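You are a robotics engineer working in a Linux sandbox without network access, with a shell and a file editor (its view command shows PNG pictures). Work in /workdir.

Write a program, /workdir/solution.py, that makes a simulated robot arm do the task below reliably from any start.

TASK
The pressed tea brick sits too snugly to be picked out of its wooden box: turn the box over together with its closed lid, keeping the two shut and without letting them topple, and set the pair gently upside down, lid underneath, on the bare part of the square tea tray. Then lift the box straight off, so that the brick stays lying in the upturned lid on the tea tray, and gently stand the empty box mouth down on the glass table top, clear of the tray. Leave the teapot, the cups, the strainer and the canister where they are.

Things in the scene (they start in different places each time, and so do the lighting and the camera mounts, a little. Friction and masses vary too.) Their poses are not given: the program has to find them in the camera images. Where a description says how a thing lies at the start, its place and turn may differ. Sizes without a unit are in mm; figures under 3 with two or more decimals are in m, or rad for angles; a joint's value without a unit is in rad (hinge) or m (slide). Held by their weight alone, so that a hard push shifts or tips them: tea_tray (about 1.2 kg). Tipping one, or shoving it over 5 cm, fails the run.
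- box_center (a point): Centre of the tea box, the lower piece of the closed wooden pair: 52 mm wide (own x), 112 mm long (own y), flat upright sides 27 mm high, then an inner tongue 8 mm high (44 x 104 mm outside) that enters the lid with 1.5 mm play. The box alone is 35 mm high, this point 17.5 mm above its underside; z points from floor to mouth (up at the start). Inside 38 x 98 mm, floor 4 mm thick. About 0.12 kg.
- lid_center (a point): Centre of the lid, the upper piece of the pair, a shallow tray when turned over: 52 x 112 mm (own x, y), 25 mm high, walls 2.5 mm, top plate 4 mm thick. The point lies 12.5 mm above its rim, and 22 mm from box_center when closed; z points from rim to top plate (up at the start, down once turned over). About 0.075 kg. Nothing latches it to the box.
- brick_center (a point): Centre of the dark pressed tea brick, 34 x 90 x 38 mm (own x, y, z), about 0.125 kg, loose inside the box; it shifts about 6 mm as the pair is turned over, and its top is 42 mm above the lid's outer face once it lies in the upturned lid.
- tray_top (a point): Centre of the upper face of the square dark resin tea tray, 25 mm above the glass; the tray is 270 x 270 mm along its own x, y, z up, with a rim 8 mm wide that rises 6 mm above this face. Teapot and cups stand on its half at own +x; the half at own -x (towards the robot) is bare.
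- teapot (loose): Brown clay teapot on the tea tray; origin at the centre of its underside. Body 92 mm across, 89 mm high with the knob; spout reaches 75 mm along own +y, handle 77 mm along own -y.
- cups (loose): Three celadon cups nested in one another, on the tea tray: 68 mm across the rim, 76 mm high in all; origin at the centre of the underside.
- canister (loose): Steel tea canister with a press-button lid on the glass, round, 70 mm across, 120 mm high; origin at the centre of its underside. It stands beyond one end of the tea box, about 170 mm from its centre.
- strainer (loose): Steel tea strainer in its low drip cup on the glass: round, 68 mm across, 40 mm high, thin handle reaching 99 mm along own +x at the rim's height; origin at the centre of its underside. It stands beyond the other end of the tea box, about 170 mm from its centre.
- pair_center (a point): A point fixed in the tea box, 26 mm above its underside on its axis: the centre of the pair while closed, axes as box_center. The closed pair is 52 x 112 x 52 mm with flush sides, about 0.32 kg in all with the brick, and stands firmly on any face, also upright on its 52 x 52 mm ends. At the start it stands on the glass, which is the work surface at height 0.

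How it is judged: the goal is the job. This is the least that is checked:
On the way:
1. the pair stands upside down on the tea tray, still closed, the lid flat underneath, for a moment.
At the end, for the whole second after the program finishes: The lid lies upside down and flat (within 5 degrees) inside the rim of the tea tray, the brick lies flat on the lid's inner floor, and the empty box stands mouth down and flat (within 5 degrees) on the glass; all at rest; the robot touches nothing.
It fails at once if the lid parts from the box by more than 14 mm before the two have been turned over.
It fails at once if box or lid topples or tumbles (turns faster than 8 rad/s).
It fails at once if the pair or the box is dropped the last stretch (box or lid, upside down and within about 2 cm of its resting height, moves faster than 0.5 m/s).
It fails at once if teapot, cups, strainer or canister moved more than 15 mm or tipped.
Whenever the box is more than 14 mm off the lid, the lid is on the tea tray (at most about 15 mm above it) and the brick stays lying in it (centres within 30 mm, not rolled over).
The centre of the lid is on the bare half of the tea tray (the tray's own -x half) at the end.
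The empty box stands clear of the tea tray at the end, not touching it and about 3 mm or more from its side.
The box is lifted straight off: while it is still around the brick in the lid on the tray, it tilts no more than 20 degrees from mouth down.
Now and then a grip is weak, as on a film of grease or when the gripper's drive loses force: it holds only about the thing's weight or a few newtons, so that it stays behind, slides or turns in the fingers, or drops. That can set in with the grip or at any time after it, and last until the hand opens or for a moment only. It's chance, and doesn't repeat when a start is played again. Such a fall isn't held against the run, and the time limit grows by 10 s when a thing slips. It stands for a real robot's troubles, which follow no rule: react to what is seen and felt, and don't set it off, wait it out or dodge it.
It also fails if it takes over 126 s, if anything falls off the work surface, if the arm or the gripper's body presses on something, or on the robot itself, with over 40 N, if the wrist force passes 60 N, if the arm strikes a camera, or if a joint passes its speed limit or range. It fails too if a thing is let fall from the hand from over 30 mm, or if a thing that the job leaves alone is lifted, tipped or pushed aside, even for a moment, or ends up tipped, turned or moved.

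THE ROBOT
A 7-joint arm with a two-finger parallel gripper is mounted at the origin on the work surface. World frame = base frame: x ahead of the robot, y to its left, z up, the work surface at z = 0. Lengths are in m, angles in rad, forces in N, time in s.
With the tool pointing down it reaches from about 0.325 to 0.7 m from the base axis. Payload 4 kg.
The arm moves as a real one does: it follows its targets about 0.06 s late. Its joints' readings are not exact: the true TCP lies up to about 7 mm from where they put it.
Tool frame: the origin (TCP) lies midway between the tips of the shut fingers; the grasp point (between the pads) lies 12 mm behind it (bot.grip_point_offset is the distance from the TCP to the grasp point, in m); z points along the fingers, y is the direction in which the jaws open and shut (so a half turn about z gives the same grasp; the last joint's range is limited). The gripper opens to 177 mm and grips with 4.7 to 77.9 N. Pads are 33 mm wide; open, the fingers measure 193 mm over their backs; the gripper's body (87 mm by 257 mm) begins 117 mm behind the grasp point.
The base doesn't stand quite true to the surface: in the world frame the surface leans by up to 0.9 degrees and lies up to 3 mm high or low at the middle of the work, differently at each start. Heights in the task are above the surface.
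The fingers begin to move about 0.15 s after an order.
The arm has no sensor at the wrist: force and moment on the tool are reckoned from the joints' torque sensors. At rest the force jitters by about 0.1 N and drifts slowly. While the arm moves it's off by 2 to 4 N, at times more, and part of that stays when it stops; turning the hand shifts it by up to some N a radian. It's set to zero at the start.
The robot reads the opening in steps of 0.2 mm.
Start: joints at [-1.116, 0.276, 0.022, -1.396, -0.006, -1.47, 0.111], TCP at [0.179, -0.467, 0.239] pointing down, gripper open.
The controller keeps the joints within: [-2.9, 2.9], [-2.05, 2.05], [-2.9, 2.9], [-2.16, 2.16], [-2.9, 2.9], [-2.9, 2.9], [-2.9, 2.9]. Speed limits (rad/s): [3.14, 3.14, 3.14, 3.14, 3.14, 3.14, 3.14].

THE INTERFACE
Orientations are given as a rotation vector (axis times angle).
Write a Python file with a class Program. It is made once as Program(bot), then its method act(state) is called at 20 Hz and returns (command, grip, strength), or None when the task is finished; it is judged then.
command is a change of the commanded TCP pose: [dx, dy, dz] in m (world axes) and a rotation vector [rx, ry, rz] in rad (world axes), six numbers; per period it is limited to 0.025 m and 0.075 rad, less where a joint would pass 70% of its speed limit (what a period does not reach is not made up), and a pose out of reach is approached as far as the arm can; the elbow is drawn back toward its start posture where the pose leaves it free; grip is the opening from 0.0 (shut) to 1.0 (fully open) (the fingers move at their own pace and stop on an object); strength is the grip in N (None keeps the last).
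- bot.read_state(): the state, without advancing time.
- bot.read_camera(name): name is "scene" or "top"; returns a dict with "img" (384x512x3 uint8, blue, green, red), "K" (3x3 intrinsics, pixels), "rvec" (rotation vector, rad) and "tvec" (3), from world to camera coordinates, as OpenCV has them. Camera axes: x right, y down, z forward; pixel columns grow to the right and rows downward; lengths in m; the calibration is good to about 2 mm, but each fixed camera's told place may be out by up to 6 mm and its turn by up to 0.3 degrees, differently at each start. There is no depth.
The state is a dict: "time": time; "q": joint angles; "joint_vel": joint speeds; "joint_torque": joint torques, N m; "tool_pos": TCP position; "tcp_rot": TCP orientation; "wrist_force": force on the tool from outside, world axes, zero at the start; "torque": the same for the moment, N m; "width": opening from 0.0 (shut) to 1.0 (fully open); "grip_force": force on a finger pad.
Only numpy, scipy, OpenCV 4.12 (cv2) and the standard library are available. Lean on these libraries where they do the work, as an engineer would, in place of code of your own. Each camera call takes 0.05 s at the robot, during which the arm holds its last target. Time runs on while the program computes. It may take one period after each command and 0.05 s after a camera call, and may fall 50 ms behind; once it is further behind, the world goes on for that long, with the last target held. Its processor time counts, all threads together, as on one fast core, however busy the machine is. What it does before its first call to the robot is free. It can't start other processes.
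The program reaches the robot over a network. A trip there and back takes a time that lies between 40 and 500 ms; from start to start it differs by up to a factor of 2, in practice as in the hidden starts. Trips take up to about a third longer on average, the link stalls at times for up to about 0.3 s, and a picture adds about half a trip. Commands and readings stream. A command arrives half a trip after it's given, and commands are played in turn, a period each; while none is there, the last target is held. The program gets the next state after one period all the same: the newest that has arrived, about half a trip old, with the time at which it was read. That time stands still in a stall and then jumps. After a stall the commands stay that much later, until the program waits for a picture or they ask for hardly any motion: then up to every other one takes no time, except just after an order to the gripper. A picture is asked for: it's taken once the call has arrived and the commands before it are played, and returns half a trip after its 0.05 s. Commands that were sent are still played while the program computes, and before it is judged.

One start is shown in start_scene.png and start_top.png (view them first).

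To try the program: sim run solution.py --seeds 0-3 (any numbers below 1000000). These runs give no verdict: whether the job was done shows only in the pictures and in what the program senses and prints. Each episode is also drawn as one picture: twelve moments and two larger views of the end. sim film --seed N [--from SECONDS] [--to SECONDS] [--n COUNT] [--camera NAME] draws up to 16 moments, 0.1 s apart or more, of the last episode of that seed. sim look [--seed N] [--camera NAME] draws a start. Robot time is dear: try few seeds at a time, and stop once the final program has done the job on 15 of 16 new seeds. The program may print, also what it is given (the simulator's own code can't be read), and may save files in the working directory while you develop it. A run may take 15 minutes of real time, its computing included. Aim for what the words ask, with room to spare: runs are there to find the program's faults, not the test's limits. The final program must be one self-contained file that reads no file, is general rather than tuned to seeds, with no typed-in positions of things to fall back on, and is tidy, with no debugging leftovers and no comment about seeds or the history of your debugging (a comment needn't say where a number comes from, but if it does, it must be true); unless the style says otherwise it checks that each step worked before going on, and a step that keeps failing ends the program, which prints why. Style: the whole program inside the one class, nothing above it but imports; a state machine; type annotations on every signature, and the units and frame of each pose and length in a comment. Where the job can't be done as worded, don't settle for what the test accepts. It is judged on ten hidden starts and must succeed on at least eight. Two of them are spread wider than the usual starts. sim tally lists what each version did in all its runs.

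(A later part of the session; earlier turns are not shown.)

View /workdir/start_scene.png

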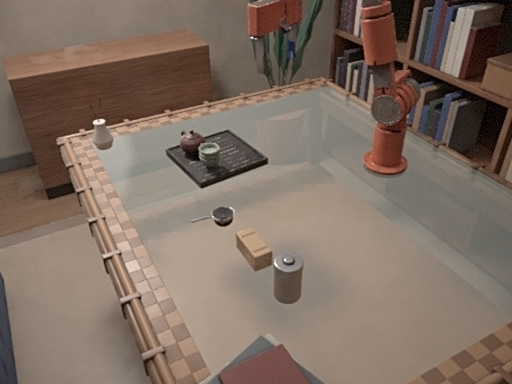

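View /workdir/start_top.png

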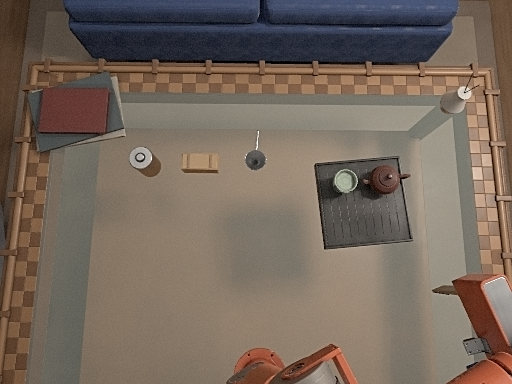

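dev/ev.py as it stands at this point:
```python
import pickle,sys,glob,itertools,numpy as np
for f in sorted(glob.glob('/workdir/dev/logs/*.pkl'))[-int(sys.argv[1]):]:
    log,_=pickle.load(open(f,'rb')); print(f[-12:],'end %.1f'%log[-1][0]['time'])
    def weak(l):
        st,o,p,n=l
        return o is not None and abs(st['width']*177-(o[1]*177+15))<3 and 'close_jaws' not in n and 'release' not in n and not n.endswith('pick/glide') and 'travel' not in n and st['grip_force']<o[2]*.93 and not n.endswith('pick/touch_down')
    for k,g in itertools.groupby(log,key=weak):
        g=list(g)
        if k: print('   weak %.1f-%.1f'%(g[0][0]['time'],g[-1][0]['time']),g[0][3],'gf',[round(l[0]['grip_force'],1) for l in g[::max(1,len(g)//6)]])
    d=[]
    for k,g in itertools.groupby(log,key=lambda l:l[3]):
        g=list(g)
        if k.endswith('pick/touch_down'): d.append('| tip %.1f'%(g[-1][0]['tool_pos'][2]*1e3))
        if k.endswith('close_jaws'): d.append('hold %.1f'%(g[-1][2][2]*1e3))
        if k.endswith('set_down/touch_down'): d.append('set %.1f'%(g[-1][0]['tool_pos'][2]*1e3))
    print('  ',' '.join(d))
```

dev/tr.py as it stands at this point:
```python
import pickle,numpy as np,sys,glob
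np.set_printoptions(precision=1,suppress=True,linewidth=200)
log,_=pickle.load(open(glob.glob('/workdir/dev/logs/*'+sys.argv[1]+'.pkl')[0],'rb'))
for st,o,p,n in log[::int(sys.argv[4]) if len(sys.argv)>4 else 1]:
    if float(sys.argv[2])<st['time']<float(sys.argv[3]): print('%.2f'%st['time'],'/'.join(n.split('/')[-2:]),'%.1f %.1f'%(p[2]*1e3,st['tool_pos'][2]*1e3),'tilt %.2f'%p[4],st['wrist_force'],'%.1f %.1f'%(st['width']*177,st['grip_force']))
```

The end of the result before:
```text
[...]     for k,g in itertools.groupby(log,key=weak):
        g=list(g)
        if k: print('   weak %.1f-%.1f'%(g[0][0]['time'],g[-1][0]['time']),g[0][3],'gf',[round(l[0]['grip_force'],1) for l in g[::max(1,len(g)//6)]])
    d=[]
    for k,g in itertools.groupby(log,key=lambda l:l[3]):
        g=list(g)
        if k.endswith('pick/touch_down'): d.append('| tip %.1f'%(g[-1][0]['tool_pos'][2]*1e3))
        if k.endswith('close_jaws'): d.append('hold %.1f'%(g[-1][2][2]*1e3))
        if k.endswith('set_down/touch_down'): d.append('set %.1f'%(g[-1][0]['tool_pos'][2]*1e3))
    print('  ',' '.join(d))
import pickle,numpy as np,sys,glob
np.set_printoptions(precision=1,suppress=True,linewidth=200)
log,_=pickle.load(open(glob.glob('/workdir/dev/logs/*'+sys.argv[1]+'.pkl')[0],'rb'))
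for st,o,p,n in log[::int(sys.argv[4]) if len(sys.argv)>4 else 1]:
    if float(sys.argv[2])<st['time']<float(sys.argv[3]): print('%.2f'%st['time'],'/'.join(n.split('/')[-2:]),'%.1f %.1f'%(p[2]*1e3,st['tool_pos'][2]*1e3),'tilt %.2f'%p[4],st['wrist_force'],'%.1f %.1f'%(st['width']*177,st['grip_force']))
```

```bash
cd /workdir && sed -n 736,820p solution.py; ls dev/logs | tail -8; python3 dev/ev.py 8; cat dev/wrap_tail.py
```

```text
    def carrying_path(self, block: Program.Block, grasp: Program.Grasp,
                      goal: np.ndarray) -> np.ndarray:
        """Table poses from above the grasp to above the goal, as low as the things below allow."""
        load, hand = self.load_points(block, grasp), self.hand_points(grasp.span)
        points = np.vstack([load, hand[hand[:, 2] > -0.13]])
        sag = 0.024 if block.size is self.PAIR else 0.013  # room for sliding in the jaws, m
        room = np.r_[np.full(len(load), sag), np.full(len(points) - len(load), 0.005)]
        heights = self.with_lid()
        paths = []
        stretches = ([0.0, 1.0], [0.0, 0.3], [0.7, 1.0])  # of the way, in which the hand yaws
        for via, yawing in product((None, self.INNER_LANE), stretches):
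            poses = self.arc(grasp.pose, goal, via)
            poses[:, 3] = np.interp(np.linspace(0, 1, len(poses)), yawing, poses[[0, -1], 3])
            moved = self.placed(poses, points)
            ground = self.ground(moved, heights)
            lowest = poses[:, 2] + np.max(np.where(ground > 0, ground + room, self.SKIM)
                                          - moved[..., 2], axis=1)
            way = np.r_[0.0, np.cumsum(np.linalg.norm(np.diff(poses[:, :2], axis=0), axis=1))]
            apart = np.maximum(np.abs(way[:, None] - way) - 0.008, 0.0)  # m
            poses[:, 2] = np.max(lowest - 0.8 * apart, axis=1)  # ramps up to what is needed
            paths.append(poses)
        return min(paths, key=lambda poses: (not self.reachable(poses), round(self.risk(poses), 2)))

    def viewing_pose(self) -> np.ndarray:
        """The nearest world pose at hover height in which the arm hides nothing of interest."""
        patches = [(self.pose[:2], 0.18 if self.released is None else 0.08)]  # centre, radius, m
        if self.lid is not None:
            patches.append((self.lid[:2], 0.08))
        pose = self.at_height(self.glass_near(self.pose[:2])[0] + self.HOVER)
        if self.lid is None and np.linalg.norm(pose[:2] - self.spot[:2]) < 0.04:
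            pose[3:] = self.turning_grasp(replace(self.block, place=self.spot)).pose[3:]
        else:
            pose[4] = 0.0
        radius = np.clip(np.hypot(*pose[:2]), 0.39, 0.50)  # from the base axis, m
        for swing in sorted(np.radians(np.arange(-120, 121, 4)), key=abs):
            azimuth = self.azimuth(pose) + swing
            swung = np.r_[radius * self.direction(azimuth), pose[2], pose[3] + swing, pose[4]]
            if abs(azimuth) < 1.4 and not any(self.hides(swung, *patch) for patch in patches):
                return swung
        raise self.Failure("the arm cannot get out of the camera's way")

    def hides(self, pose: np.ndarray, xy: np.ndarray, radius: float) -> bool:
        """Whether the arm at a world pose hides a radius around world xy, m, from the top view."""
        wrist = self.wrists(pose)[0]
        span = wrist - self.SHOULDER
        length = np.linalg.norm(span)
        bend = np.arccos(np.clip((self.UPPER_ARM ** 2 + length ** 2 - self.FOREARM ** 2)
                                 / (2 * self.UPPER_ARM * length), -1.0, 1.0))
        hinge = np.r_[self.direction(self.azimuth(wrist) - np.pi / 2), 0.0]
        elbow = self.SHOULDER + Rotation.from_rotvec(bend * hinge).apply(
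            span * self.UPPER_ARM / length)
        arm = np.vstack([np.linspace(self.SHOULDER, elbow, 8), np.linspace(elbow, wrist, 8)])
        hand = self.placed(pose, self.hand_points(self.opening))[0]
        points = np.vstack([arm, hand])
        radii = np.r_[np.full(len(arm), 0.115), np.full(len(hand), 0.005)]  # m
        share = points[:, 2:] / self.top.eye[2]
        sight = xy + share * (self.top.eye[:2] - xy)  # line of sight at each point's height
        return bool(np.any(np.linalg.norm(points[:, :2] - sight, axis=1)
                           < radii + radius * (1 - share[:, 0])))

    # ------------------------------------------------------------------ perception

    def take_view(self, camera: str) -> Program.View:
        shot = self.bot.read_camera(camera)
        turn = Rotation.from_rotvec(np.ravel(shot["rvec"])).as_matrix()
        shift = np.ravel(shot["tvec"])
        image = cv2.GaussianBlur(shot["img"].astype(np.float32), (0, 0), 0.6)
        blue, green, red = cv2.split(np.log(image + 12))
        measures = [(blue + green + red) / 3, green - blue, red - green]
        view = self.View(image, shot["K"] @ np.c_[turn, shift], -turn.T @ shift, *measures)
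        for measure in measures:
            measure -= np.median(self.plan_view(view, measure, 0.0)[::3, ::3])
        return view

    @staticmethod
    def pixels(view: Program.View, points: np.ndarray) -> np.ndarray:
        """Column and row of table points, m, as the camera's own calibration has them."""
        rays = points @ view.projection[:, :3].T + view.projection[:, 3]
        return rays[..., :2] / rays[..., 2:]

    def plan_view(self, view: Program.View, measure: np.ndarray, z: float) -> np.ndarray:
        """A measure resampled on the grid at table z, m."""
        x, y = self.GRID[0, 0]
        to_pixels = view.projection @ [[0, self.CELL, x], [self.CELL, 0, y], [0, 0, z], [0, 0, 1]]
        return cv2.warpPerspective(measure, to_pixels, self.GRID.shape[1::-1],
1799217575882273619.pkl
1799217575883485168.pkl
1799217576052195489.pkl
1799217576074811215.pkl
1799217696135208387.pkl
1799217702167903711.pkl
1799217726893299576.pkl
1799217741148621152.pkl
82273619.pkl end 72.8
   | tip -1.5 hold 3.1 set 1.9 | tip 7.9 hold 15.2 set 12.8 | tip 7.3 hold 15.0 set 13.9 | tip -2.3 hold 2.3 set 27.9 | tip 21.3 hold 51.9 set 9.3
83485168.pkl end 68.7
   | tip -5.0 hold -0.4 set 6.6 | tip 6.9 hold 14.6 set 12.0 | tip 7.1 hold 14.3 set 18.3 | tip -3.0 hold 1.6 set 29.9 | tip 24.8 hold 55.7 set 14.1
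52195489.pkl end 86.7
   weak 54.5-54.9 serve/transfer/pick/try_lift/glide gf [1.7, 1.7, 1.7, 1.7, 1.7, 1.7, 1.7, 1.7]
   weak 55.9-57.7 serve/transfer/pick/try_lift/set_down/touch_down gf [7.8, 6.3, 6.3, 6.3, 6.3, 6.3]
   | tip -0.9 hold 3.8 set 2.1 | tip 7.2 hold 14.8 set 10.9 | tip 7.1 hold 14.6 set 10.8 | tip -2.4 hold 2.2 set -3.4 | tip -2.5 hold 2.3 set 32.2 | tip 24.4 hold 55.0 set 11.4
74811215.pkl end 81.2
   weak 52.0-52.0 serve/transfer/pick/try_lift gf [12.8]
   weak 64.8-64.8 serve/transfer/carry/set_down/settle gf [22.5]
   | tip -0.4 hold 4.3 set 6.1 | tip 10.9 hold 18.6 set 16.5 | tip 10.8 hold 18.7 set 17.0 | tip 5.5 hold 10.1 set 13.9 | tip 5.2 hold 9.8 set 38.3 | tip 24.3 hold 55.1 set 14.6
35208387.pkl end 73.8
   weak 13.3-13.3 fetch/transfer/carry/set_down/touch_down gf [12.1]
   weak 40.2-40.2 turn/carry/set_down/touch_down gf [7.5]
   | tip -2.3 hold 2.3 set 8.3 | tip 9.4 hold 16.9 set 14.5 | tip 9.1 hold 16.8 set 20.5 | tip -0.3 hold 4.5 set 32.5 | tip 27.6 hold 58.4 set 17.7
67903711.pkl end 78.2
   weak 45.4-45.4 turn/carry/set_down/settle gf [12.7]
   | tip 1.8 hold 6.7 set 8.4 | tip 13.3 hold 21.1 set 19.1 | tip 13.3 hold 21.1 set 24.7 | tip 3.9 hold 8.4 set 32.7 | tip 29.1 hold 58.4 set 18.1
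93299576.pkl end 95.9
   weak 17.0-21.0 fetch/transfer/carry/set_down/touch_down gf [5.6, 5.6, 5.6, 5.6, 5.6, 5.6, 7.3]
   weak 47.4-47.4 turn/carry gf [22.5]
   | tip 2.8 hold 7.7 set -1.7 | tip 8.8 hold 16.7 set 13.0 | tip 8.6 hold 16.4 set 25.8 | tip 8.8 hold 16.6 set 12.8 | tip -0.4 hold 4.1 set 28.0 | tip 23.0 hold 53.3 set 10.8
48621152.pkl end 110.7
   weak 40.5-40.9 turn/pick/try_lift/glide gf [4.8, 4.8, 4.8, 4.8, 4.8, 4.8, 4.8]
   weak 55.3-57.7 turn/carry/set_down/touch_down gf [11.3, 2.9, 2.9, 2.9, 2.9, 2.9, 3.3]
   weak 72.9-72.9 serve/transfer/carry gf [22.5]
   | tip 1.5 hold 5.7 set 7.4 | tip 12.7 hold 20.6 set 17.4 | tip 12.5 hold 20.3 set 20.2 | tip 12.8 hold 20.4 set 11.0 | tip 3.1 hold 7.9 set 9.8 | tip 0.8 hold 5.7 set 29.6 | tip 24.1 hold 54.6 set 13.6


_Base = Program
import pickle as _pk, time as _tm
class _Bot:
    def __init__(s, bot, owner): s.b, s.o = bot, owner
    def read_camera(s, n):
        d = s.b.read_camera(n); s.o._imgs.append((s.o.state['time'], n, d, s.o.pose.copy(), None if s.o.block is None else s.o.block.place.copy(), s.o.bias.copy())); return d
class Program(_Base):
    def __init__(s, bot):
        s._log = []; s._imgs = []; s._name = '/workdir/dev/logs/%d.pkl' % _tm.time_ns(); s._saved = False
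        _Base.__init__(s, _Bot(bot, s))
    def act(s, st):
        o = _Base.act(s, st); g = s.steps; names = []
        while g is not None and hasattr(g, 'gi_code'): names.append(g.gi_code.co_name); g = g.gi_yieldfrom
        s._log.append((st, o, s.pose.copy(), '/'.join(names[1:])))
        if o is None or (st['time'] > 124 and not s._saved):
            s._saved = True; _pk.dump((s._log, s._imgs), open(s._name, 'wb')); print('log', s._name)
        return o
```

```bash
cd /workdir && python3 dev/tr.py 52195489 54 60; echo; python3 dev/tr.py 93299576 15.5 22.5 2
```

```bash
cd /workdir && python3 dev/tr.py 48621152 54 59.5 ; echo;  python3 dev/tr.py 48621152 72.4 74.0; echo; python3 dev/tr.py 93299576 47 48; python3 dev/tr.py 74811215 51.5 53.5
```

```text
54.52 try_lift/glide 4.2 2.4 tilt -0.00 [-2.3 -0.1 -0. ] 112.0 1.7
54.59 try_lift/glide 6.2 2.4 tilt -0.00 [-2.2 -0.  -0. ] 112.0 1.7
54.64 try_lift/glide 8.2 2.4 tilt -0.00 [-2.  -0.  -0.1] 112.0 1.7
54.67 try_lift/glide 10.2 2.4 tilt -0.00 [-2.1  0.1 -0.1] 112.0 1.7
54.74 try_lift/glide 11.5 2.4 tilt -0.00 [-2.1 -0.1 -0. ] 112.0 1.7
54.79 try_lift/glide 12.2 2.5 tilt -0.00 [-1.7  0.3 -0.4] 112.0 1.7
54.83 try_lift/hold 12.2 2.7 tilt -0.00 [-0.2  0.8 -0.1] 112.0 1.7
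54.89 try_lift/hold 12.2 3.6 tilt -0.00 [-0.4  0.6 -1. ] 112.0 1.7
54.94 pick/try_lift 12.2 4.7 tilt -0.00 [-1.8 -0.4 -4.7] 111.6 40.0
55.43 touch_down/glide 9.5 12.0 tilt -0.00 [-1.7  1.2 -4.1] 111.6 40.0
55.45 touch_down/glide 6.5 12.0 tilt -0.00 [-1.9  1.3 -4.1] 111.6 40.0
55.50 touch_down/glide 3.5 12.1 tilt -0.00 [-2.   1.3 -4.1] 111.6 40.0
55.58 touch_down/glide 3.2 12.1 tilt -0.00 [-2.   1.3 -4.4] 111.6 40.0
55.64 set_down/touch_down 3.1 12.0 tilt -0.00 [-2.3  0.9 -4.6] 111.6 40.0
55.69 set_down/touch_down 3.1 12.1 tilt -0.00 [-2.1  0.8 -4.3] 111.6 40.0
55.74 set_down/touch_down 3.1 12.2 tilt -0.00 [-2.   1.5 -4. ] 111.8 15.0
55.77 set_down/touch_down 3.0 12.1 tilt -0.00 [-1.6  1.4 -3.4] 111.8 15.0
55.83 set_down/touch_down 3.0 11.1 tilt -0.00 [-0.5  1.4 -1.6] 111.8 15.0
55.88 set_down/touch_down 3.0 8.2 tilt -0.00 [-0.4  0.3 -2.2] 111.8 15.0
55.94 set_down/touch_down 3.0 5.8 tilt -0.00 [0.5 0.2 0.3] 111.8 7.8
55.97 set_down/touch_down 2.9 5.6 tilt -0.00 [0.8 0.2 1. ] 111.8 6.8
56.02 set_down/touch_down 2.9 5.2 tilt -0.00 [0.2 0.9 1.6] 111.8 6.4
56.08 set_down/touch_down 2.5 4.8 tilt -0.00 [0.1 1.4 0.4] 111.8 6.3
56.14 set_down/touch_down 2.1 4.4 tilt -0.00 [0.2 1.1 0.4] 111.8 6.3
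56.19 set_down/touch_down 1.8 4.1 tilt -0.00 [ 0.1  0.7 -0.5] 111.8 6.3
56.22 set_down/touch_down 1.6 4.0 tilt -0.00 [ 0.7  0.6 -0.3] 111.8 6.3
56.29 set_down/touch_down 1.3 3.6 tilt -0.00 [ 2.9  0.8 -0.6] 111.8 6.3
56.34 set_down/touch_down 1.1 3.4 tilt -0.00 [ 2.7  0.4 -0.4] 111.8 6.3
56.39 set_down/touch_down 1.0 3.3 tilt -0.00 [ 3.4  0.  -0.3] 112.0 6.3
56.44 set_down/touch_down 0.7 3.0 tilt -0.00 [2.9 0.2 0.4] 112.0 6.3
56.48 set_down/touch_down 0.4 2.7 tilt -0.00 [2.5 0.8 0.6] 112.0 6.3
56.53 set_down/touch_down -0.1 2.2 tilt -0.00 [1.8 1.4 1.3] 112.0 6.3
56.58 set_down/touch_down -0.4 1.9 tilt -0.00 [0.5 1.4 0.7] 112.0 6.3
56.62 set_down/touch_down -0.6 1.7 tilt -0.00 [0.2 1.6 0.4] 112.0 6.3
56.68 set_down/touch_down -0.9 1.4 tilt -0.00 [ 1.7  1.5 -0.1] 112.0 6.3
56.74 set_down/touch_down -1.1 1.2 tilt -0.00 [1.3 1.  0.8] 112.0 6.3
56.79 set_down/touch_down -1.3 1.0 tilt -0.00 [1.2 1.7 0.2] 112.0 6.3
56.83 set_down/touch_down -1.5 0.8 tilt -0.00 [1.4 1.2 1.4] 112.0 6.3
56.88 set_down/touch_down -1.9 0.4 tilt -0.00 [0.7 1.  1. ] 112.0 6.3
56.94 set_down/touch_down -2.3 -0.0 tilt -0.00 [1.8 0.6 0.8] 112.0 6.3
56.99 set_down/touch_down -2.7 -0.3 tilt -0.00 [0.6 0.4 0.5] 112.0 6.3
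57.03 set_down/touch_down -2.9 -0.5 tilt -0.00 [0.4 0.9 0.7] 112.0 6.3
57.09 set_down/touch_down -3.2 -0.9 tilt -0.00 [0.4 1.3 1.5] 112.0 6.3
57.13 set_down/touch_down -3.4 -1.1 tilt -0.00 [0.5 1.6 1.5] 112.0 6.3
57.17 set_down/touch_down -3.6 -1.3 tilt -0.00 [0.3 1.5 1.6] 112.0 6.3
57.22 set_down/touch_down -3.7 -1.4 tilt -0.00 [0.3 1.4 1.5] 112.0 6.3
57.29 set_down/touch_down -4.2 -1.9 tilt -0.00 [0.6 0.5 1. ] 112.0 6.3
57.34 set_down/touch_down -4.6 -2.3 tilt -0.00 [ 1.4  0.7 -0.2] 112.0 6.3
57.37 set_down/touch_down -4.8 -2.5 tilt -0.00 [ 1.4  0.4 -0.3] 112.0 6.3
57.44 set_down/touch_down -5.2 -2.9 tilt -0.00 [1.8 0.8 0.8] 112.0 6.3
57.49 set_down/touch_down -5.5 -3.2 tilt -0.00 [1.6 1.3 0.4] 112.0 6.3
57.53 set_down/touch_down -5.7 -3.4 tilt -0.00 [0.8 1.4 1.3] 112.0 6.8
57.59 set_down/glide -4.7 -3.4 tilt -0.00 [-0.2  1.4  4.4] 112.0 7.2
57.63 set_down/glide -3.8 -3.5 tilt -0.00 [-1.6  1.2  7.7] 112.0 8.0
57.68 set_down/glide -2.9 -3.5 tilt -0.00 [-0.9  1.3 10.6] 112.0 8.1
57.74 release/move_jaws -2.9 -3.6 tilt -0.00 [-2.   1.2 13.2] 112.0 8.2
57.79 release/move_jaws -2.9 -3.7 tilt -0.00 [-2.4  2.1 14.5] 112.0 8.5
57.81 release/move_jaws -2.9 -3.7 tilt -0.00 [-2.2  2.6 15.8] 112.0 8.8
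57.86 release/move_jaws -2.9 -3.8 tilt -0.00 [-1.9  1.8 18.4] 112.0 9.4
57.92 release/move_jaws -2.9 -3.8 tilt -0.00 [-2.4  0.5 17.5] 112.0 9.5
57.97 release/move_jaws -2.9 -3.8 tilt -0.00 [-2.1  0.5 16.9] 112.0 9.0
58.02 release/move_jaws -2.9 -3.8 tilt -0.00 [ 0.  -0.  12.3] 112.0 6.3
58.08 release/move_jaws -2.9 -3.7 tilt -0.00 [ 0.7  1.8 10.1] 113.6 5.6
58.13 release/move_jaws -2.9 -3.6 tilt -0.00 [1.1 1.3 9.8] 113.6 5.5
58.17 release/move_jaws -2.9 -3.6 tilt -0.00 [ 0.5  0.9 10.1] 113.8 5.5
58.24 release/hold -2.9 -3.6 tilt -0.00 [3.8 0.7 4.2] 111.8 16.1
58.27 release/hold -2.9 -3.6 tilt -0.00 [3.6 1.  6.3] 112.0 12.1
58.33 release/hold -2.9 -3.5 tilt -0.00 [-4.3  2.3 16.1] 115.8 8.9
58.39 release/hold -2.9 -3.1 tilt -0.00 [-16.4   5.6  33.7] 123.0 16.7
58.43 release/move_jaws -2.9 -2.7 tilt -0.00 [-22.7   7.3  43.3] 128.9 22.2
58.48 release/hold -2.9 -2.3 tilt -0.00 [-30.8   6.4  55.1] 134.9 27.1
58.51 release/hold -2.9 -2.2 tilt -0.00 [-30.7   7.3  54.2] 135.9 26.4
58.59 release/hold -2.9 -2.2 tilt -0.00 [-29.6   7.   52.5] 136.4 25.7
58.64 release/hold -2.9 -2.2 tilt -0.00 [-29.6   7.2  52.6] 136.4 25.6
58.67 travel/glide -0.0 -2.2 tilt -0.00 [-29.5   7.   52.3] 136.4 25.6
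58.72 travel/glide 5.7 -2.2 tilt -0.00 [-29.2   6.8  52.3] 136.4 25.6
58.79 travel/glide 14.2 -2.2 tilt -0.00 [-29.2   6.8  52.2] 136.6 25.6
58.84 travel/glide 25.7 -2.2 tilt -0.00 [-29.1   6.8  52.2] 136.6 25.5
58.88 travel/glide 40.0 -2.2 tilt -0.00 [-29.2   6.9  52.3] 136.6 25.5
58.93 travel/glide 57.1 -2.2 tilt -0.00 [-29.2   6.9  52.1] 136.6 25.5
58.98 travel/glide 77.1 -2.2 tilt -0.00 [-29.1   6.9  52. ] 136.6 25.5
59.04 travel/glide 97.1 -1.9 tilt -0.00 [-27.9   5.6  43.3] 138.6 21.8
59.08 travel/glide 115.0 -1.1 tilt 0.01 [-26.6   3.1  25.6] 146.5 14.0
59.14 travel/glide 130.0 3.6 tilt 0.02 [-1.4 -0.7 -2.1] 163.9 0.0
59.18 travel/glide 142.1 11.2 tilt 0.04 [ 2.6  2.7 -1.6] 168.5 0.0
59.23 travel/glide 151.4 22.1 tilt 0.07 [ 0.1  2.6 -2.5] 170.7 0.0
59.28 travel/glide 157.9 36.0 tilt 0.10 [-1.6  1.  -2.8] 171.7 0.0
59.33 travel/glide 161.4 53.0 tilt 0.14 [-1.7  1.3 -1.5] 171.8 0.0
59.39 travel/glide 162.2 75.9 tilt 0.19 [ 0.3  1.1 -1.8] 172.0 0.0
59.43 travel/glide 162.2 92.6 tilt 0.25 [ 0.7  0.9 -0.2] 172.0 0.0
59.48 travel/glide 162.2 107.9 tilt 0.30 [-0.8  6.2  0.7] 172.0 0.0
59.52 travel/glide 162.2 123.4 tilt 0.35 [0.5 1.9 2.8] 172.0 0.0
59.55 travel/glide 162.2 129.3 tilt 0.40 [-0.7  2.3  1.6] 172.0 0.0
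59.64 travel/glide 162.2 147.7 tilt 0.45 [-1.7  3.3  1.1] 172.0 0.0
59.69 travel/glide 162.2 154.6 tilt 0.51 [-0.2  2.6  0.3] 172.0 0.0
59.73 travel/glide 162.2 158.5 tilt 0.56 [-0.5  2.9  2. ] 172.0 0.0
59.79 travel/glide 162.2 160.3 tilt 0.61 [-0.7  1.8  1.5] 172.0 0.0
59.83 travel/glide 162.2 160.3 tilt 0.66 [-2.   1.3  0.8] 172.0 0.0
59.89 travel/glide 162.2 160.1 tilt 0.70 [0.8 3.3 0.9] 172.0 0.0
59.94 travel/glide 162.2 160.0 tilt 0.73 [0.9 4.3 3.8] 172.0 0.0
59.98 travel/glide 162.2 159.8 tilt 0.76 [-0.4  1.8  0.7] 172.0 0.0

15.55 transfer/carry 17.7 19.6 tilt 0.00 [-0.1 -2.3 -2.2] 51.8 39.9
15.65 transfer/carry 17.7 19.6 tilt 0.00 [-0.6 -2.1 -3.2] 51.8 39.9
15.74 set_down/settle 17.7 19.6 tilt 0.00 [-0.9 -0.4 -2.7] 51.8 39.9
15.85 set_down/settle 17.7 19.6 tilt 0.00 [-0.8 -1.8 -1.4] 51.8 39.9
15.93 set_down/settle 17.7 19.6 tilt 0.00 [-0.7 -0.8 -2.8] 51.8 39.9
16.01 set_down/settle 17.7 19.6 tilt 0.00 [ 1.  -0.8 -2.2] 51.8 39.9
16.16 set_down/settle 17.7 19.5 tilt 0.00 [-0.8 -1.5 -2.4] 51.8 39.9
16.25 set_down/settle 17.7 19.6 tilt 0.00 [-0.7 -1.5 -1. ] 51.8 39.9
16.35 set_down/settle 17.7 19.2 tilt 0.00 [-0.8 -3.1 -1. ] 51.8 39.9
16.45 touch_down/glide 16.7 18.4 tilt 0.00 [-1.4 -2.8 -1.4] 51.8 39.9
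16.53 set_down/touch_down 15.7 17.8 tilt 0.00 [-0.9 -2.6 -1.4] 51.8 39.9
16.65 set_down/touch_down 15.1 17.6 tilt 0.00 [-1.2 -2.2 -2.2] 51.8 39.9
16.74 set_down/touch_down 15.1 17.6 tilt 0.00 [-2.6 -1.9 -3.4] 51.8 39.9
16.85 set_down/touch_down 14.7 17.1 tilt 0.00 [-2.9 -1.5 -3.6] 52.0 15.0
16.96 set_down/touch_down 13.6 16.0 tilt 0.00 [-2.6  0.2 -1.3] 51.8 15.7
17.06 set_down/touch_down 13.1 15.5 tilt 0.00 [-2.5 -0.8  1.6] 52.0 5.6
17.16 set_down/touch_down 13.0 15.4 tilt 0.00 [-2.4 -0.6  1.5] 52.0 5.6
17.23 set_down/touch_down 12.9 15.3 tilt 0.00 [-1.8 -0.3  1.9] 52.0 5.6
17.35 set_down/touch_down 11.9 14.3 tilt 0.00 [-1.7 -1.1  2.2] 52.0 5.6
17.45 set_down/touch_down 11.1 13.5 tilt 0.00 [-0.7 -1.6  2.6] 52.0 5.6
17.55 set_down/touch_down 10.7 13.1 tilt 0.00 [-0.2 -2.4  2.6] 52.0 5.6
17.64 set_down/touch_down 10.5 12.9 tilt 0.00 [-0.9 -3.   2.7] 52.0 5.6
17.73 set_down/touch_down 10.1 12.5 tilt 0.00 [-1.4 -2.7  2.2] 52.0 5.6
17.85 set_down/touch_down 9.0 11.4 tilt 0.00 [-1.7 -2.9  2.6] 52.0 5.6
17.93 set_down/touch_down 8.5 10.9 tilt 0.00 [-1.4 -2.6  2.1] 52.0 5.6
18.05 set_down/touch_down 8.1 10.5 tilt 0.00 [-1.5 -1.4  3.2] 52.0 5.6
18.16 set_down/touch_down 7.7 10.1 tilt 0.00 [-1.8 -0.5  2.7] 52.0 5.6
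18.26 set_down/touch_down 7.0 9.4 tilt 0.00 [-2.4 -0.5  2.2] 52.0 5.6
18.35 set_down/touch_down 6.3 8.7 tilt 0.00 [-1.9 -0.3  1.9] 52.0 5.6
18.45 set_down/touch_down 5.9 8.3 tilt 0.00 [-1.3 -0.3  2.2] 52.0 5.6
18.54 set_down/touch_down 5.5 7.9 tilt 0.00 [-0.8 -0.4  2.3] 52.0 5.6
18.64 set_down/touch_down 5.0 7.5 tilt 0.00 [-1.2 -2.5  1.9] 52.0 5.6
18.73 set_down/touch_down 4.4 6.8 tilt 0.00 [-1.1 -3.1  1.7] 52.0 5.6
18.86 set_down/touch_down 3.7 6.1 tilt 0.00 [-2.4 -2.2  2.6] 52.0 5.6
18.96 set_down/touch_down 3.3 5.7 tilt 0.00 [-2.1 -2.5  2.9] 52.0 5.6
19.04 set_down/touch_down 2.9 5.4 tilt 0.00 [-2.4 -3.   3.3] 52.0 5.6
19.10 set_down/touch_down 2.7 5.1 tilt 0.00 [-1.5 -3.2  3. ] 52.0 5.6
19.10 set_down/touch_down 2.6 5.1 tilt 0.00 [-1.5 -3.2  3. ] 52.0 5.6
19.35 set_down/touch_down 1.4 3.7 tilt 0.00 [-1.7 -1.6  1.1] 52.0 5.6
19.44 set_down/touch_down 1.1 3.5 tilt 0.00 [-1.5 -1.1  1.2] 52.0 5.6
19.55 set_down/touch_down 0.8 3.3 tilt 0.00 [-1.9 -1.9  1.2] 52.0 5.6
19.63 set_down/touch_down 0.5 3.0 tilt 0.00 [-2. -2.  1.] 52.0 5.6
19.75 set_down/touch_down 0.4 2.8 tilt 0.00 [-2.  -3.   1.5] 52.0 5.6
19.81 set_down/touch_down 0.1 2.5 tilt 0.00 [-1.9 -3.1  2.2] 52.0 5.6
19.93 set_down/touch_down -0.9 1.5 tilt 0.00 [-1.6 -1.4  2.8] 52.0 5.6
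20.06 set_down/touch_down -1.2 1.2 tilt 0.00 [-1.  -1.3  2.9] 52.0 5.6
20.12 set_down/touch_down -1.4 1.0 tilt 0.00 [-0.7 -2.3  2.2] 52.0 5.6
20.25 set_down/touch_down -1.9 0.6 tilt 0.00 [-1.3 -2.4  1.8] 52.0 5.6
20.36 set_down/touch_down -2.1 0.3 tilt 0.00 [-0.3 -1.9  1.2] 52.0 5.6
20.46 set_down/touch_down -3.1 -0.7 tilt 0.00 [-1.6 -2.1  1.5] 52.0 5.6
20.52 set_down/touch_down -3.5 -1.0 tilt 0.00 [-1.2 -1.7  1.8] 52.0 5.6
20.66 set_down/touch_down -3.8 -1.4 tilt 0.00 [-1.4 -1.7  1.7] 52.0 5.6
20.75 set_down/touch_down -4.1 -1.7 tilt 0.00 [-0.8 -2.1  3.1] 52.0 6.1
20.86 set_down/glide -3.2 -1.8 tilt 0.00 [-1.2 -1.6  6. ] 52.0 6.3
20.96 set_down/glide -1.3 -1.9 tilt 0.00 [-1.4 -0.4 14.2] 52.0 8.8
21.05 release/move_jaws -1.3 -2.0 tilt 0.00 [-1.9 -0.9 17.7] 52.1 9.6
21.16 release/move_jaws -1.3 -2.0 tilt 0.00 [-2.  -0.7 20.8] 52.1 11.1
21.24 release/move_jaws -1.3 -2.0 tilt 0.00 [-1.9 -1.  24.4] 52.1 12.5
21.35 release/move_jaws -1.3 -2.0 tilt 0.00 [-1.4 -1.8 23.9] 52.1 12.4
21.46 release/move_jaws -1.3 -1.9 tilt 0.00 [-0.3 -1.4 14.4] 52.1 7.5
21.54 release/hold -1.3 -1.9 tilt 0.00 [-0.4 -1.6 13.7] 52.1 7.0
21.64 release/hold -1.3 -1.9 tilt 0.00 [-0.6 -1.  13.1] 52.0 21.4
21.74 travel/glide 7.3 -1.7 tilt 0.00 [-1.1 -4.5  9.7] 56.7 5.3
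21.84 travel/glide 27.3 -1.5 tilt 0.00 [-3.2 -2.8  6.6] 70.1 2.7
21.95 travel/glide 58.7 -1.4 tilt 0.00 [-3.3 -6.9  9.5] 86.3 4.0
22.03 travel/glide 98.7 -1.3 tilt 0.00 [-3.2 -7.2 10.3] 98.8 4.7
22.15 travel/glide 132.7 -1.2 tilt 0.01 [-2.3 -9.5 10.6] 110.5 5.5
22.22 travel/glide 155.3 -0.7 tilt 0.03 [ 1.4 -5.  -0.7] 111.6 0.0
22.34 travel/glide 166.5 14.2 tilt 0.07 [-1.1 -2.  -1.8] 112.0 0.0
22.45 travel/glide 167.7 43.3 tilt 0.11 [-1.6 -3.1 -0.8] 112.0 0.0
```

```text
54.05 turn/carry 30.4 35.7 tilt -0.79 [ 2.2  1.1 -0.8] 111.6 40.0
54.15 set_down/settle 30.4 34.2 tilt -0.79 [ 2.7  2.  -2.2] 111.6 40.0
54.17 set_down/settle 30.4 33.9 tilt -0.79 [ 1.2  1.5 -2.6] 111.6 40.0
54.23 set_down/settle 30.4 33.0 tilt -0.79 [ 1.7  1.  -3.2] 111.6 40.0
54.30 set_down/settle 30.4 31.6 tilt -0.79 [ 1.7  2.  -1.9] 111.6 40.0
54.35 set_down/settle 30.4 30.6 tilt -0.79 [ 4.9  3.  -1.1] 111.6 40.0
54.38 set_down/settle 30.4 30.2 tilt -0.79 [ 3.2  2.1 -1.3] 111.6 40.0
54.42 set_down/settle 30.4 29.6 tilt -0.79 [ 1.1  1.6 -2.2] 111.6 40.0
54.49 set_down/settle 30.4 29.1 tilt -0.79 [ 2.7  1.7 -2.1] 111.6 40.0
54.55 set_down/settle 30.4 29.2 tilt -0.79 [ 3.   1.7 -1.8] 111.6 40.0
54.60 set_down/settle 30.4 29.5 tilt -0.79 [ 3.5  1.1 -3.1] 111.6 40.0
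54.65 set_down/settle 30.4 30.0 tilt -0.79 [ 1.8  2.  -2.3] 111.6 40.0
54.69 set_down/settle 30.4 30.3 tilt -0.79 [ 1.5  0.9 -3.1] 111.6 40.0
54.74 touch_down/glide 28.2 30.6 tilt -0.79 [ 1.8  1.8 -1.2] 111.6 40.0
54.80 touch_down/glide 25.9 30.9 tilt -0.79 [ 0.6  1.  -2.2] 111.6 40.0
54.84 touch_down/glide 23.6 31.1 tilt -0.79 [ 1.   0.2 -2.1] 111.6 40.0
54.89 set_down/touch_down 23.6 31.3 tilt -0.79 [ 1.3  1.8 -2.6] 111.6 40.0
54.93 set_down/touch_down 23.6 31.4 tilt -0.79 [ 2.5  2.  -2.7] 111.6 40.0
54.99 set_down/touch_down 23.6 31.5 tilt -0.79 [ 1.8  1.8 -1.9] 111.6 40.0
55.04 set_down/touch_down 23.5 31.4 tilt -0.79 [ 0.9  1.5 -1.5] 111.6 40.0
55.10 set_down/touch_down 23.5 31.1 tilt -0.79 [ 2.4  2.  -2.6] 111.6 40.0
55.13 set_down/touch_down 23.5 31.0 tilt -0.79 [ 2.2  1.9 -2.1] 111.6 40.0
55.17 set_down/touch_down 23.4 30.9 tilt -0.79 [ 1.5  2.7 -1.4] 111.8 15.0
55.25 set_down/touch_down 23.4 27.9 tilt -0.79 [ 2.1  3.1 -2.3] 111.8 15.0
55.28 set_down/touch_down 22.8 26.2 tilt -0.79 [ 2.8  0.7 -1.3] 111.8 15.0
55.29 set_down/touch_down 22.3 25.8 tilt -0.79 [ 2.   1.  -0.9] 111.8 15.0
55.34 set_down/touch_down 21.7 24.1 tilt -0.79 [ 1.6  1.6 -2. ] 111.6 11.3
55.41 set_down/touch_down 21.1 24.3 tilt -0.79 [0.3 2.5 0.1] 111.8 3.1
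55.47 set_down/touch_down 20.8 24.3 tilt -0.79 [ 0.9  1.7 -0.3] 111.8 2.9
55.54 set_down/touch_down 20.6 24.2 tilt -0.79 [ 2.   0.8 -0.2] 111.8 2.9
55.60 set_down/touch_down 20.5 24.0 tilt -0.79 [ 1.4  0.1 -1.3] 111.8 2.9
55.65 set_down/touch_down 20.4 23.9 tilt -0.79 [ 1.   0.4 -0.7] 111.8 2.9
55.68 set_down/touch_down 20.3 23.8 tilt -0.79 [ 1.3  1.6 -0.4] 111.8 2.9
55.73 set_down/touch_down 20.1 23.6 tilt -0.79 [ 0.9  0.6 -0.7] 111.8 2.9
55.80 set_down/touch_down 19.5 23.0 tilt -0.79 [ 1.6  2.1 -1.9] 111.8 2.9
55.86 set_down/touch_down 18.9 22.3 tilt -0.79 [ 1.9  1.4 -0.3] 111.8 2.9
55.90 set_down/touch_down 18.3 21.8 tilt -0.79 [2.6 1.8 0.9] 111.8 2.9
55.95 set_down/touch_down 17.7 21.2 tilt -0.79 [2.7 0.3 1.1] 111.8 2.9
56.00 set_down/touch_down 17.3 20.8 tilt -0.79 [3.5 1.3 0. ] 111.8 2.9
56.04 set_down/touch_down 17.1 20.7 tilt -0.79 [3.  2.3 0.2] 111.8 2.9
56.09 set_down/touch_down 17.0 20.5 tilt -0.79 [ 2.5  2.7 -0. ] 111.8 2.9
56.14 set_down/touch_down 16.9 20.4 tilt -0.79 [ 2.6  2.2 -0.6] 111.8 2.9
56.19 set_down/touch_down 16.8 20.3 tilt -0.79 [2.  2.3 0.3] 111.8 2.9
56.24 set_down/touch_down 16.6 20.1 tilt -0.79 [2.1 1.1 1.2] 111.8 2.9
56.30 set_down/touch_down 16.0 19.5 tilt -0.79 [2.  1.3 0.6] 111.8 2.9
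56.34 set_down/touch_down 15.5 19.0 tilt -0.79 [1.8 1.6 2.1] 111.8 2.9
56.38 set_down/touch_down 14.9 18.5 tilt -0.79 [1.6 2.3 2.1] 111.8 2.9
56.45 set_down/touch_down 14.3 17.7 tilt -0.79 [1.  2.3 0.4] 111.8 2.9
56.50 set_down/touch_down 13.7 17.3 tilt -0.79 [1.  1.4 0. ] 111.8 2.9
56.55 set_down/touch_down 13.6 17.1 tilt -0.79 [0.8 0.8 0.1] 111.8 2.9
56.60 set_down/touch_down 13.5 17.0 tilt -0.79 [ 1.8  1.2 -0.1] 111.8 2.9
56.65 set_down/touch_down 13.3 16.9 tilt -0.79 [1.4 2.1 0.2] 111.8 2.9
56.70 set_down/touch_down 13.2 16.7 tilt -0.79 [ 1.1  1.4 -0.3] 111.8 2.9
56.75 set_down/touch_down 13.0 16.5 tilt -0.79 [1.9 1.9 0.6] 111.8 2.9
56.79 set_down/touch_down 12.5 16.0 tilt -0.79 [2.2 1.4 1.1] 111.8 2.9
56.84 set_down/touch_down 12.0 15.5 tilt -0.79 [2.5 3.2 1.1] 111.8 2.9
56.90 set_down/touch_down 11.4 14.8 tilt -0.79 [2.5 3.  0.9] 111.8 2.9
56.95 set_down/touch_down 10.8 14.3 tilt -0.79 [2.4 2.7 0.9] 111.8 2.9
57.00 set_down/touch_down 10.2 13.7 tilt -0.79 [1.5 2.9 1.2] 111.8 2.9
57.05 set_down/touch_down 10.0 13.5 tilt -0.79 [1.1 1.9 0.9] 111.8 2.9
57.08 set_down/touch_down 10.0 13.5 tilt -0.79 [1.  2.4 1.2] 111.8 2.9
57.08 set_down/touch_down 10.0 13.5 tilt -0.79 [1.  2.4 1.2] 111.8 2.9
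57.19 set_down/touch_down 9.7 13.2 tilt -0.79 [1.7 1.8 1.7] 111.8 2.9
57.24 set_down/touch_down 9.5 13.0 tilt -0.79 [1.7 1.9 2.1] 111.8 2.9
57.30 set_down/touch_down 8.9 12.4 tilt -0.79 [2.7 2.3 2.1] 111.8 2.9
57.33 set_down/touch_down 8.6 12.1 tilt -0.79 [3.  2.9 2.5] 111.8 2.9
57.38 set_down/touch_down 8.0 11.5 tilt -0.79 [2.8 2.  2.9] 111.8 2.9
57.41 set_down/touch_down 7.8 11.3 tilt -0.79 [2.  2.4 2.7] 111.8 2.9
57.43 set_down/touch_down 7.5 11.0 tilt -0.79 [2.5 2.1 2.8] 111.8 3.3
57.43 set_down/touch_down 7.5 11.0 tilt -0.79 [2.5 2.1 2.8] 111.8 3.3
57.57 set_down/glide 8.8 10.8 tilt -0.79 [1.1 2.4 7.7] 111.8 3.3
57.62 set_down/glide 10.0 10.8 tilt -0.79 [1.7 2.  8.4] 111.8 3.3
57.70 set_down/glide 11.3 10.7 tilt -0.79 [1.  2.8 9.5] 111.8 3.8
57.74 release/move_jaws 11.3 10.7 tilt -0.79 [ 1.5  2.9 10.3] 111.8 4.0
57.78 release/move_jaws 11.3 10.7 tilt -0.79 [ 1.8  2.6 10.4] 111.8 3.9
57.83 release/move_jaws 11.3 10.6 tilt -0.79 [ 2.5  1.2 11.3] 111.8 4.2
57.88 release/move_jaws 11.3 10.6 tilt -0.79 [ 2.3  1.2 10.1] 111.8 4.3
57.92 release/move_jaws 11.3 10.6 tilt -0.79 [ 1.9  0.9 10. ] 111.8 4.5
57.98 release/move_jaws 11.3 10.6 tilt -0.79 [ 0.7  0.1 11.9] 111.6 21.8
58.00 release/move_jaws 11.3 10.6 tilt -0.79 [ 0.4  0.8 12.2] 111.6 22.2
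58.04 release/move_jaws 11.3 10.6 tilt -0.79 [ 0.2  0.7 12.5] 111.6 22.2
58.15 release/move_jaws 11.3 10.6 tilt -0.79 [-0.4 -0.2  9.2] 111.6 22.1
58.18 release/move_jaws 11.3 10.7 tilt -0.79 [-0.1 -0.3  8.9] 111.6 22.0
58.23 release/hold 11.3 10.7 tilt -0.79 [-1.7 -1.3  5.7] 111.6 20.8
58.28 release/hold 11.3 10.7 tilt -0.79 [-1.4 -0.7  6.2] 111.6 20.7
58.35 release/hold 11.3 10.7 tilt -0.79 [-1.5 -0.6  6.3] 111.6 20.6
58.40 release/hold 11.3 10.7 tilt -0.79 [-1.5 -0.8  5.4] 111.6 20.1
58.40 travel/glide 14.2 10.7 tilt -0.79 [-1.5 -0.8  5.4] 111.6 20.1
58.40 travel/glide 19.9 10.7 tilt -0.79 [-1.5 -0.8  5.4] 111.6 20.1
58.40 travel/glide 28.4 10.7 tilt -0.79 [-1.5 -0.8  5.4] 111.6 20.1
58.40 travel/glide 39.9 10.7 tilt -0.79 [-1.5 -0.8  5.4] 111.6 20.1
58.65 travel/glide 54.2 10.9 tilt -0.79 [0.4 5.4 4.4] 135.3 2.3
58.68 travel/glide 71.3 10.9 tilt -0.79 [-0.8  5.6  4.3] 140.1 2.2
58.73 travel/glide 91.3 10.9 tilt -0.79 [-0.2  4.8  4.7] 147.6 2.2
58.80 travel/glide 110.5 10.8 tilt -0.78 [1.3 3.5 4.7] 157.7 2.1
58.84 travel/glide 126.9 10.8 tilt -0.77 [1.8 3.6 3.4] 163.9 2.0
58.89 travel/glide 140.4 10.8 tilt -0.75 [2.  2.1 4.1] 169.1 1.8
58.95 travel/glide 151.0 10.8 tilt -0.72 [1.9 1.6 3.1] 171.1 1.5
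58.98 travel/glide 158.8 10.9 tilt -0.68 [2.5 1.7 3.1] 171.5 1.4
59.02 travel/glide 163.7 10.9 tilt -0.64 [2.2 1.3 2.8] 171.8 1.2
59.06 travel/glide 165.8 11.0 tilt -0.58 [2.2 0.9 1.8] 171.8 0.6
59.11 travel/glide 165.8 12.2 tilt -0.52 [3.6 0.8 0.8] 172.0 0.0
59.19 travel/glide 165.8 22.6 tilt -0.46 [ 2.   3.1 -1.6] 172.0 0.0
59.24 travel/glide 165.8 32.7 tilt -0.39 [ 2.   1.8 -1.3] 172.0 0.0
59.28 travel/glide 165.8 43.3 tilt -0.33 [3.1 2.7 0. ] 172.0 0.0
59.32 travel/glide 165.8 53.2 tilt -0.27 [ 0.9  3.7 -3.2] 172.0 0.0
59.39 travel/glide 165.8 80.0 tilt -0.21 [1.1 1.5 0.9] 172.0 0.0
59.44 travel/glide 165.8 99.8 tilt -0.15 [2.2 1.5 0.7] 172.0 0.0
59.49 travel/glide 165.8 117.7 tilt -0.08 [0.7 3.9 0.2] 172.0 0.0

72.42 transfer/carry 61.2 28.4 tilt 0.00 [ 3.4  4.  -6.6] 111.6 40.0
72.47 transfer/carry 61.5 32.8 tilt 0.00 [ 2.4  3.2 -5.5] 111.6 40.0
72.53 transfer/carry 61.5 37.5 tilt 0.00 [ 2.9  2.6 -3.5] 111.6 40.0
72.58 transfer/carry 61.5 42.4 tilt 0.00 [ 2.2  4.8 -1.4] 111.6 40.0
72.58 transfer/carry 61.4 42.4 tilt 0.00 [ 2.2  4.8 -1.4] 111.6 40.0
72.62 transfer/carry 61.4 47.0 tilt 0.00 [ 3.1  2.5 -4.8] 111.6 40.0
72.72 transfer/carry 61.4 54.1 tilt 0.00 [ 5.2  1.  -1. ] 111.6 40.0
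72.77 transfer/carry 61.3 56.9 tilt 0.00 [ 3.4  2.2 -3.2] 111.6 40.0
72.82 transfer/carry 61.3 59.0 tilt 0.00 [ 3.4  3.1 -3.1] 111.6 40.0
72.87 transfer/carry 61.3 60.4 tilt 0.00 [ 3.4  2.2 -3.2] 111.6 40.0
72.92 transfer/carry 61.2 61.2 tilt 0.00 [ 5.3  3.4 -1.5] 111.6 22.5
72.97 carry/glide 61.2 61.4 tilt 0.00 [ 3.3  4.  -3.7] 111.6 40.0
73.03 carry/glide 61.2 61.5 tilt 0.00 [ 2.8  2.5 -3.6] 111.6 40.0
73.08 carry/glide 61.2 61.7 tilt 0.00 [ 3.   3.3 -2.8] 111.6 40.0
73.12 carry/glide 61.3 61.7 tilt 0.00 [ 2.6  2.1 -3. ] 111.6 40.0
73.17 carry/glide 61.3 61.8 tilt 0.00 [ 0.8  3.6 -3.3] 111.6 40.0
73.19 carry/glide 61.3 61.8 tilt 0.00 [ 4.   3.  -3.3] 111.6 40.0
73.24 carry/glide 61.3 61.8 tilt 0.00 [ 3.2  4.6 -2.5] 111.6 40.0
73.33 carry/glide 61.4 62.2 tilt 0.00 [ 2.8  4.3 -3.8] 111.6 40.0
73.38 carry/glide 61.4 62.3 tilt 0.00 [ 2.2  4.4 -4.8] 111.6 40.0
73.42 carry/glide 61.4 62.4 tilt 0.00 [ 3.3  6.6 -3.3] 111.6 40.0
73.47 carry/glide 61.4 62.7 tilt 0.00 [ 5.2  6.3 -4.9] 111.6 40.0
73.54 carry/glide 61.5 62.7 tilt 0.00 [ 3.   2.9 -3.6] 111.6 40.0
73.58 carry/glide 61.5 62.8 tilt 0.00 [ 3.3  5.8 -3.6] 111.6 40.0
73.63 carry/glide 61.3 62.7 tilt 0.00 [ 3.3  4.4 -3.1] 111.6 40.0
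73.68 carry/glide 60.7 62.4 tilt 0.00 [ 4.9  5.3 -1.7] 111.6 40.0
73.73 carry/glide 59.4 62.0 tilt 0.00 [ 2.6  2.6 -3. ] 111.6 40.0
73.78 carry/glide 57.5 61.8 tilt 0.00 [ 2.6  4.3 -3.6] 111.6 40.0
73.83 carry/glide 55.0 61.9 tilt 0.00 [ 3.5  5.  -3.1] 111.6 40.0
73.87 carry/glide 52.6 61.9 tilt 0.00 [ 4.7  2.4 -3. ] 111.6 40.0
73.92 carry/glide 50.1 61.6 tilt 0.00 [ 4.6  3.2 -2.5] 111.6 40.0
73.98 carry/glide 47.9 61.3 tilt 0.00 [ 4.   4.  -2.8] 111.6 40.0

47.13 turn/carry 26.5 26.1 tilt 0.78 [-1.  -0.2 -2.1] 111.6 39.9
47.18 turn/carry 26.8 26.1 tilt 0.77 [-0.4  0.7 -2.3] 111.6 39.9
47.23 turn/carry 27.1 26.2 tilt 0.75 [-0.7  0.8 -2.2] 111.6 39.9
47.27 turn/carry 27.5 26.2 tilt 0.72 [-0.7  1.  -2. ] 111.6 39.9
47.32 turn/carry 28.1 26.3 tilt 0.69 [-1.   0.8 -2.3] 111.6 39.9
47.38 turn/carry 28.7 26.3 tilt 0.66 [-1.1  0.6 -2.2] 111.6 39.9
47.42 turn/carry 29.4 26.5 tilt 0.62 [-0.7  0.3  0.9] 111.6 22.5
47.46 carry/glide 29.2 26.5 tilt 0.63 [-1.2 -6.3 -2. ] 111.6 40.0
47.52 carry/glide 28.8 27.1 tilt 0.65 [ 0.4 -0.7 -1.3] 111.6 40.0
47.57 carry/glide 28.2 27.5 tilt 0.69 [ 1.3 -1.6 -0.1] 111.6 40.0
47.62 carry/glide 27.4 27.1 tilt 0.73 [ 0.2 -2.8 -2.5] 111.6 40.0
47.67 carry/glide 26.8 27.3 tilt 0.77 [-0.1 -1.7 -2.2] 111.6 40.0
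47.73 carry/glide 26.5 28.3 tilt 0.78 [ 1.1 -1.7 -2.4] 111.6 40.0
47.77 carry/glide 26.4 28.7 tilt 0.79 [ 0.5 -1.6 -0.5] 111.6 40.0
47.82 set_down/settle 26.4 29.4 tilt 0.79 [ 0.2 -2.9 -0.5] 111.6 40.0
47.87 set_down/settle 26.4 32.3 tilt 0.79 [-1.2  0.3  0.6] 111.6 40.0
47.92 set_down/settle 26.4 32.2 tilt 0.79 [ 2.8  0.6 -2. ] 111.6 40.0
47.98 set_down/settle 26.4 30.1 tilt 0.79 [-1.5  0.6 -1.4] 111.6 40.0
51.51 try_lift/glide 12.1 10.3 tilt 0.30 [ 0.3 -0.8  0.3] 111.6 40.0
51.55 try_lift/glide 14.1 10.3 tilt 0.30 [ 0.3 -0.8  0.2] 111.6 40.0
51.62 try_lift/glide 16.1 10.3 tilt 0.30 [ 0.2 -0.8  0.3] 111.6 40.0
51.66 try_lift/glide 18.1 10.3 tilt 0.30 [ 0.3 -0.8  0.3] 111.6 40.0
51.72 try_lift/glide 19.4 10.3 tilt 0.30 [ 0.5  0.1 -1.8] 111.6 40.0
51.74 try_lift/glide 20.1 10.3 tilt 0.30 [ 0.  -0.7 -2.9] 111.6 40.0
51.81 try_lift/glide 20.1 11.1 tilt 0.30 [ 0.2  1.  -3. ] 111.6 40.0
51.86 try_lift/hold 20.1 12.8 tilt 0.30 [-1.7  1.9 -2.3] 111.6 40.0
51.91 try_lift/hold 20.1 14.9 tilt 0.30 [ 1.9  2.  -2.1] 111.6 40.0
51.97 pick/try_lift 20.1 17.4 tilt 0.30 [ 1.5  0.8 -0.5] 111.6 12.8
52.40 touch_down/glide 17.4 20.3 tilt 0.30 [ 0.4  0.9 -2.8] 111.6 40.0
52.45 touch_down/glide 14.4 20.3 tilt 0.30 [ 0.2  0.7 -2.8] 111.6 40.0
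52.49 touch_down/glide 11.4 20.3 tilt 0.30 [ 0.4  0.8 -2.7] 111.6 40.0
52.53 touch_down/glide 11.1 20.3 tilt 0.30 [ 0.5  0.7 -2.6] 111.6 40.0
52.58 set_down/touch_down 11.1 20.3 tilt 0.30 [ 0.4  0.9 -2.7] 111.6 40.0
52.61 set_down/touch_down 11.0 20.3 tilt 0.30 [ 0.4  0.9 -2.8] 111.6 40.0
52.61 set_down/touch_down 11.0 20.3 tilt 0.30 [ 0.4  0.9 -2.8] 111.6 40.0
52.75 set_down/touch_down 11.0 17.5 tilt 0.30 [ 2.3  1.2 -2.5] 111.6 15.0
52.80 set_down/touch_down 10.9 15.9 tilt 0.30 [ 0.1 -1.  -0.7] 111.6 15.0
52.84 set_down/touch_down 10.9 13.9 tilt 0.30 [1.4 0.8 2.9] 111.6 15.0
52.88 set_down/glide 12.0 13.7 tilt 0.30 [1.5 1.5 6.9] 111.6 15.0
52.92 set_down/glide 13.1 13.6 tilt 0.30 [2.3 0.8 9.7] 111.6 15.0
53.00 set_down/glide 14.2 13.6 tilt 0.30 [1.2 0.4 8.5] 111.6 15.0
53.05 release/move_jaws 14.2 12.8 tilt 0.30 [-0.2  0.1 -0. ] 111.8 6.7
53.09 release/move_jaws 14.2 12.6 tilt 0.30 [ 0.5 -0.3 -0.5] 111.8 5.8
53.14 release/move_jaws 14.2 12.3 tilt 0.30 [1.9 0.4 0.6] 111.8 5.7
53.20 release/move_jaws 14.2 11.9 tilt 0.30 [1.3 1.2 0.9] 111.8 5.7
53.24 release/move_jaws 14.2 11.9 tilt 0.30 [ 0.6  1.6 -0.6] 111.8 5.7
53.30 release/move_jaws 14.2 11.9 tilt 0.30 [ 1.1  1.4 -0.7] 111.8 5.7
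53.34 release/move_jaws 14.2 12.1 tilt 0.30 [ 1.   1.6 -0.1] 111.8 5.7
53.38 release/move_jaws 14.2 12.6 tilt 0.30 [-0.5  0.4  1.3] 111.8 5.7
53.44 release/move_jaws 14.2 12.8 tilt 0.30 [-0.2  1.5  1.1] 111.8 5.7
```

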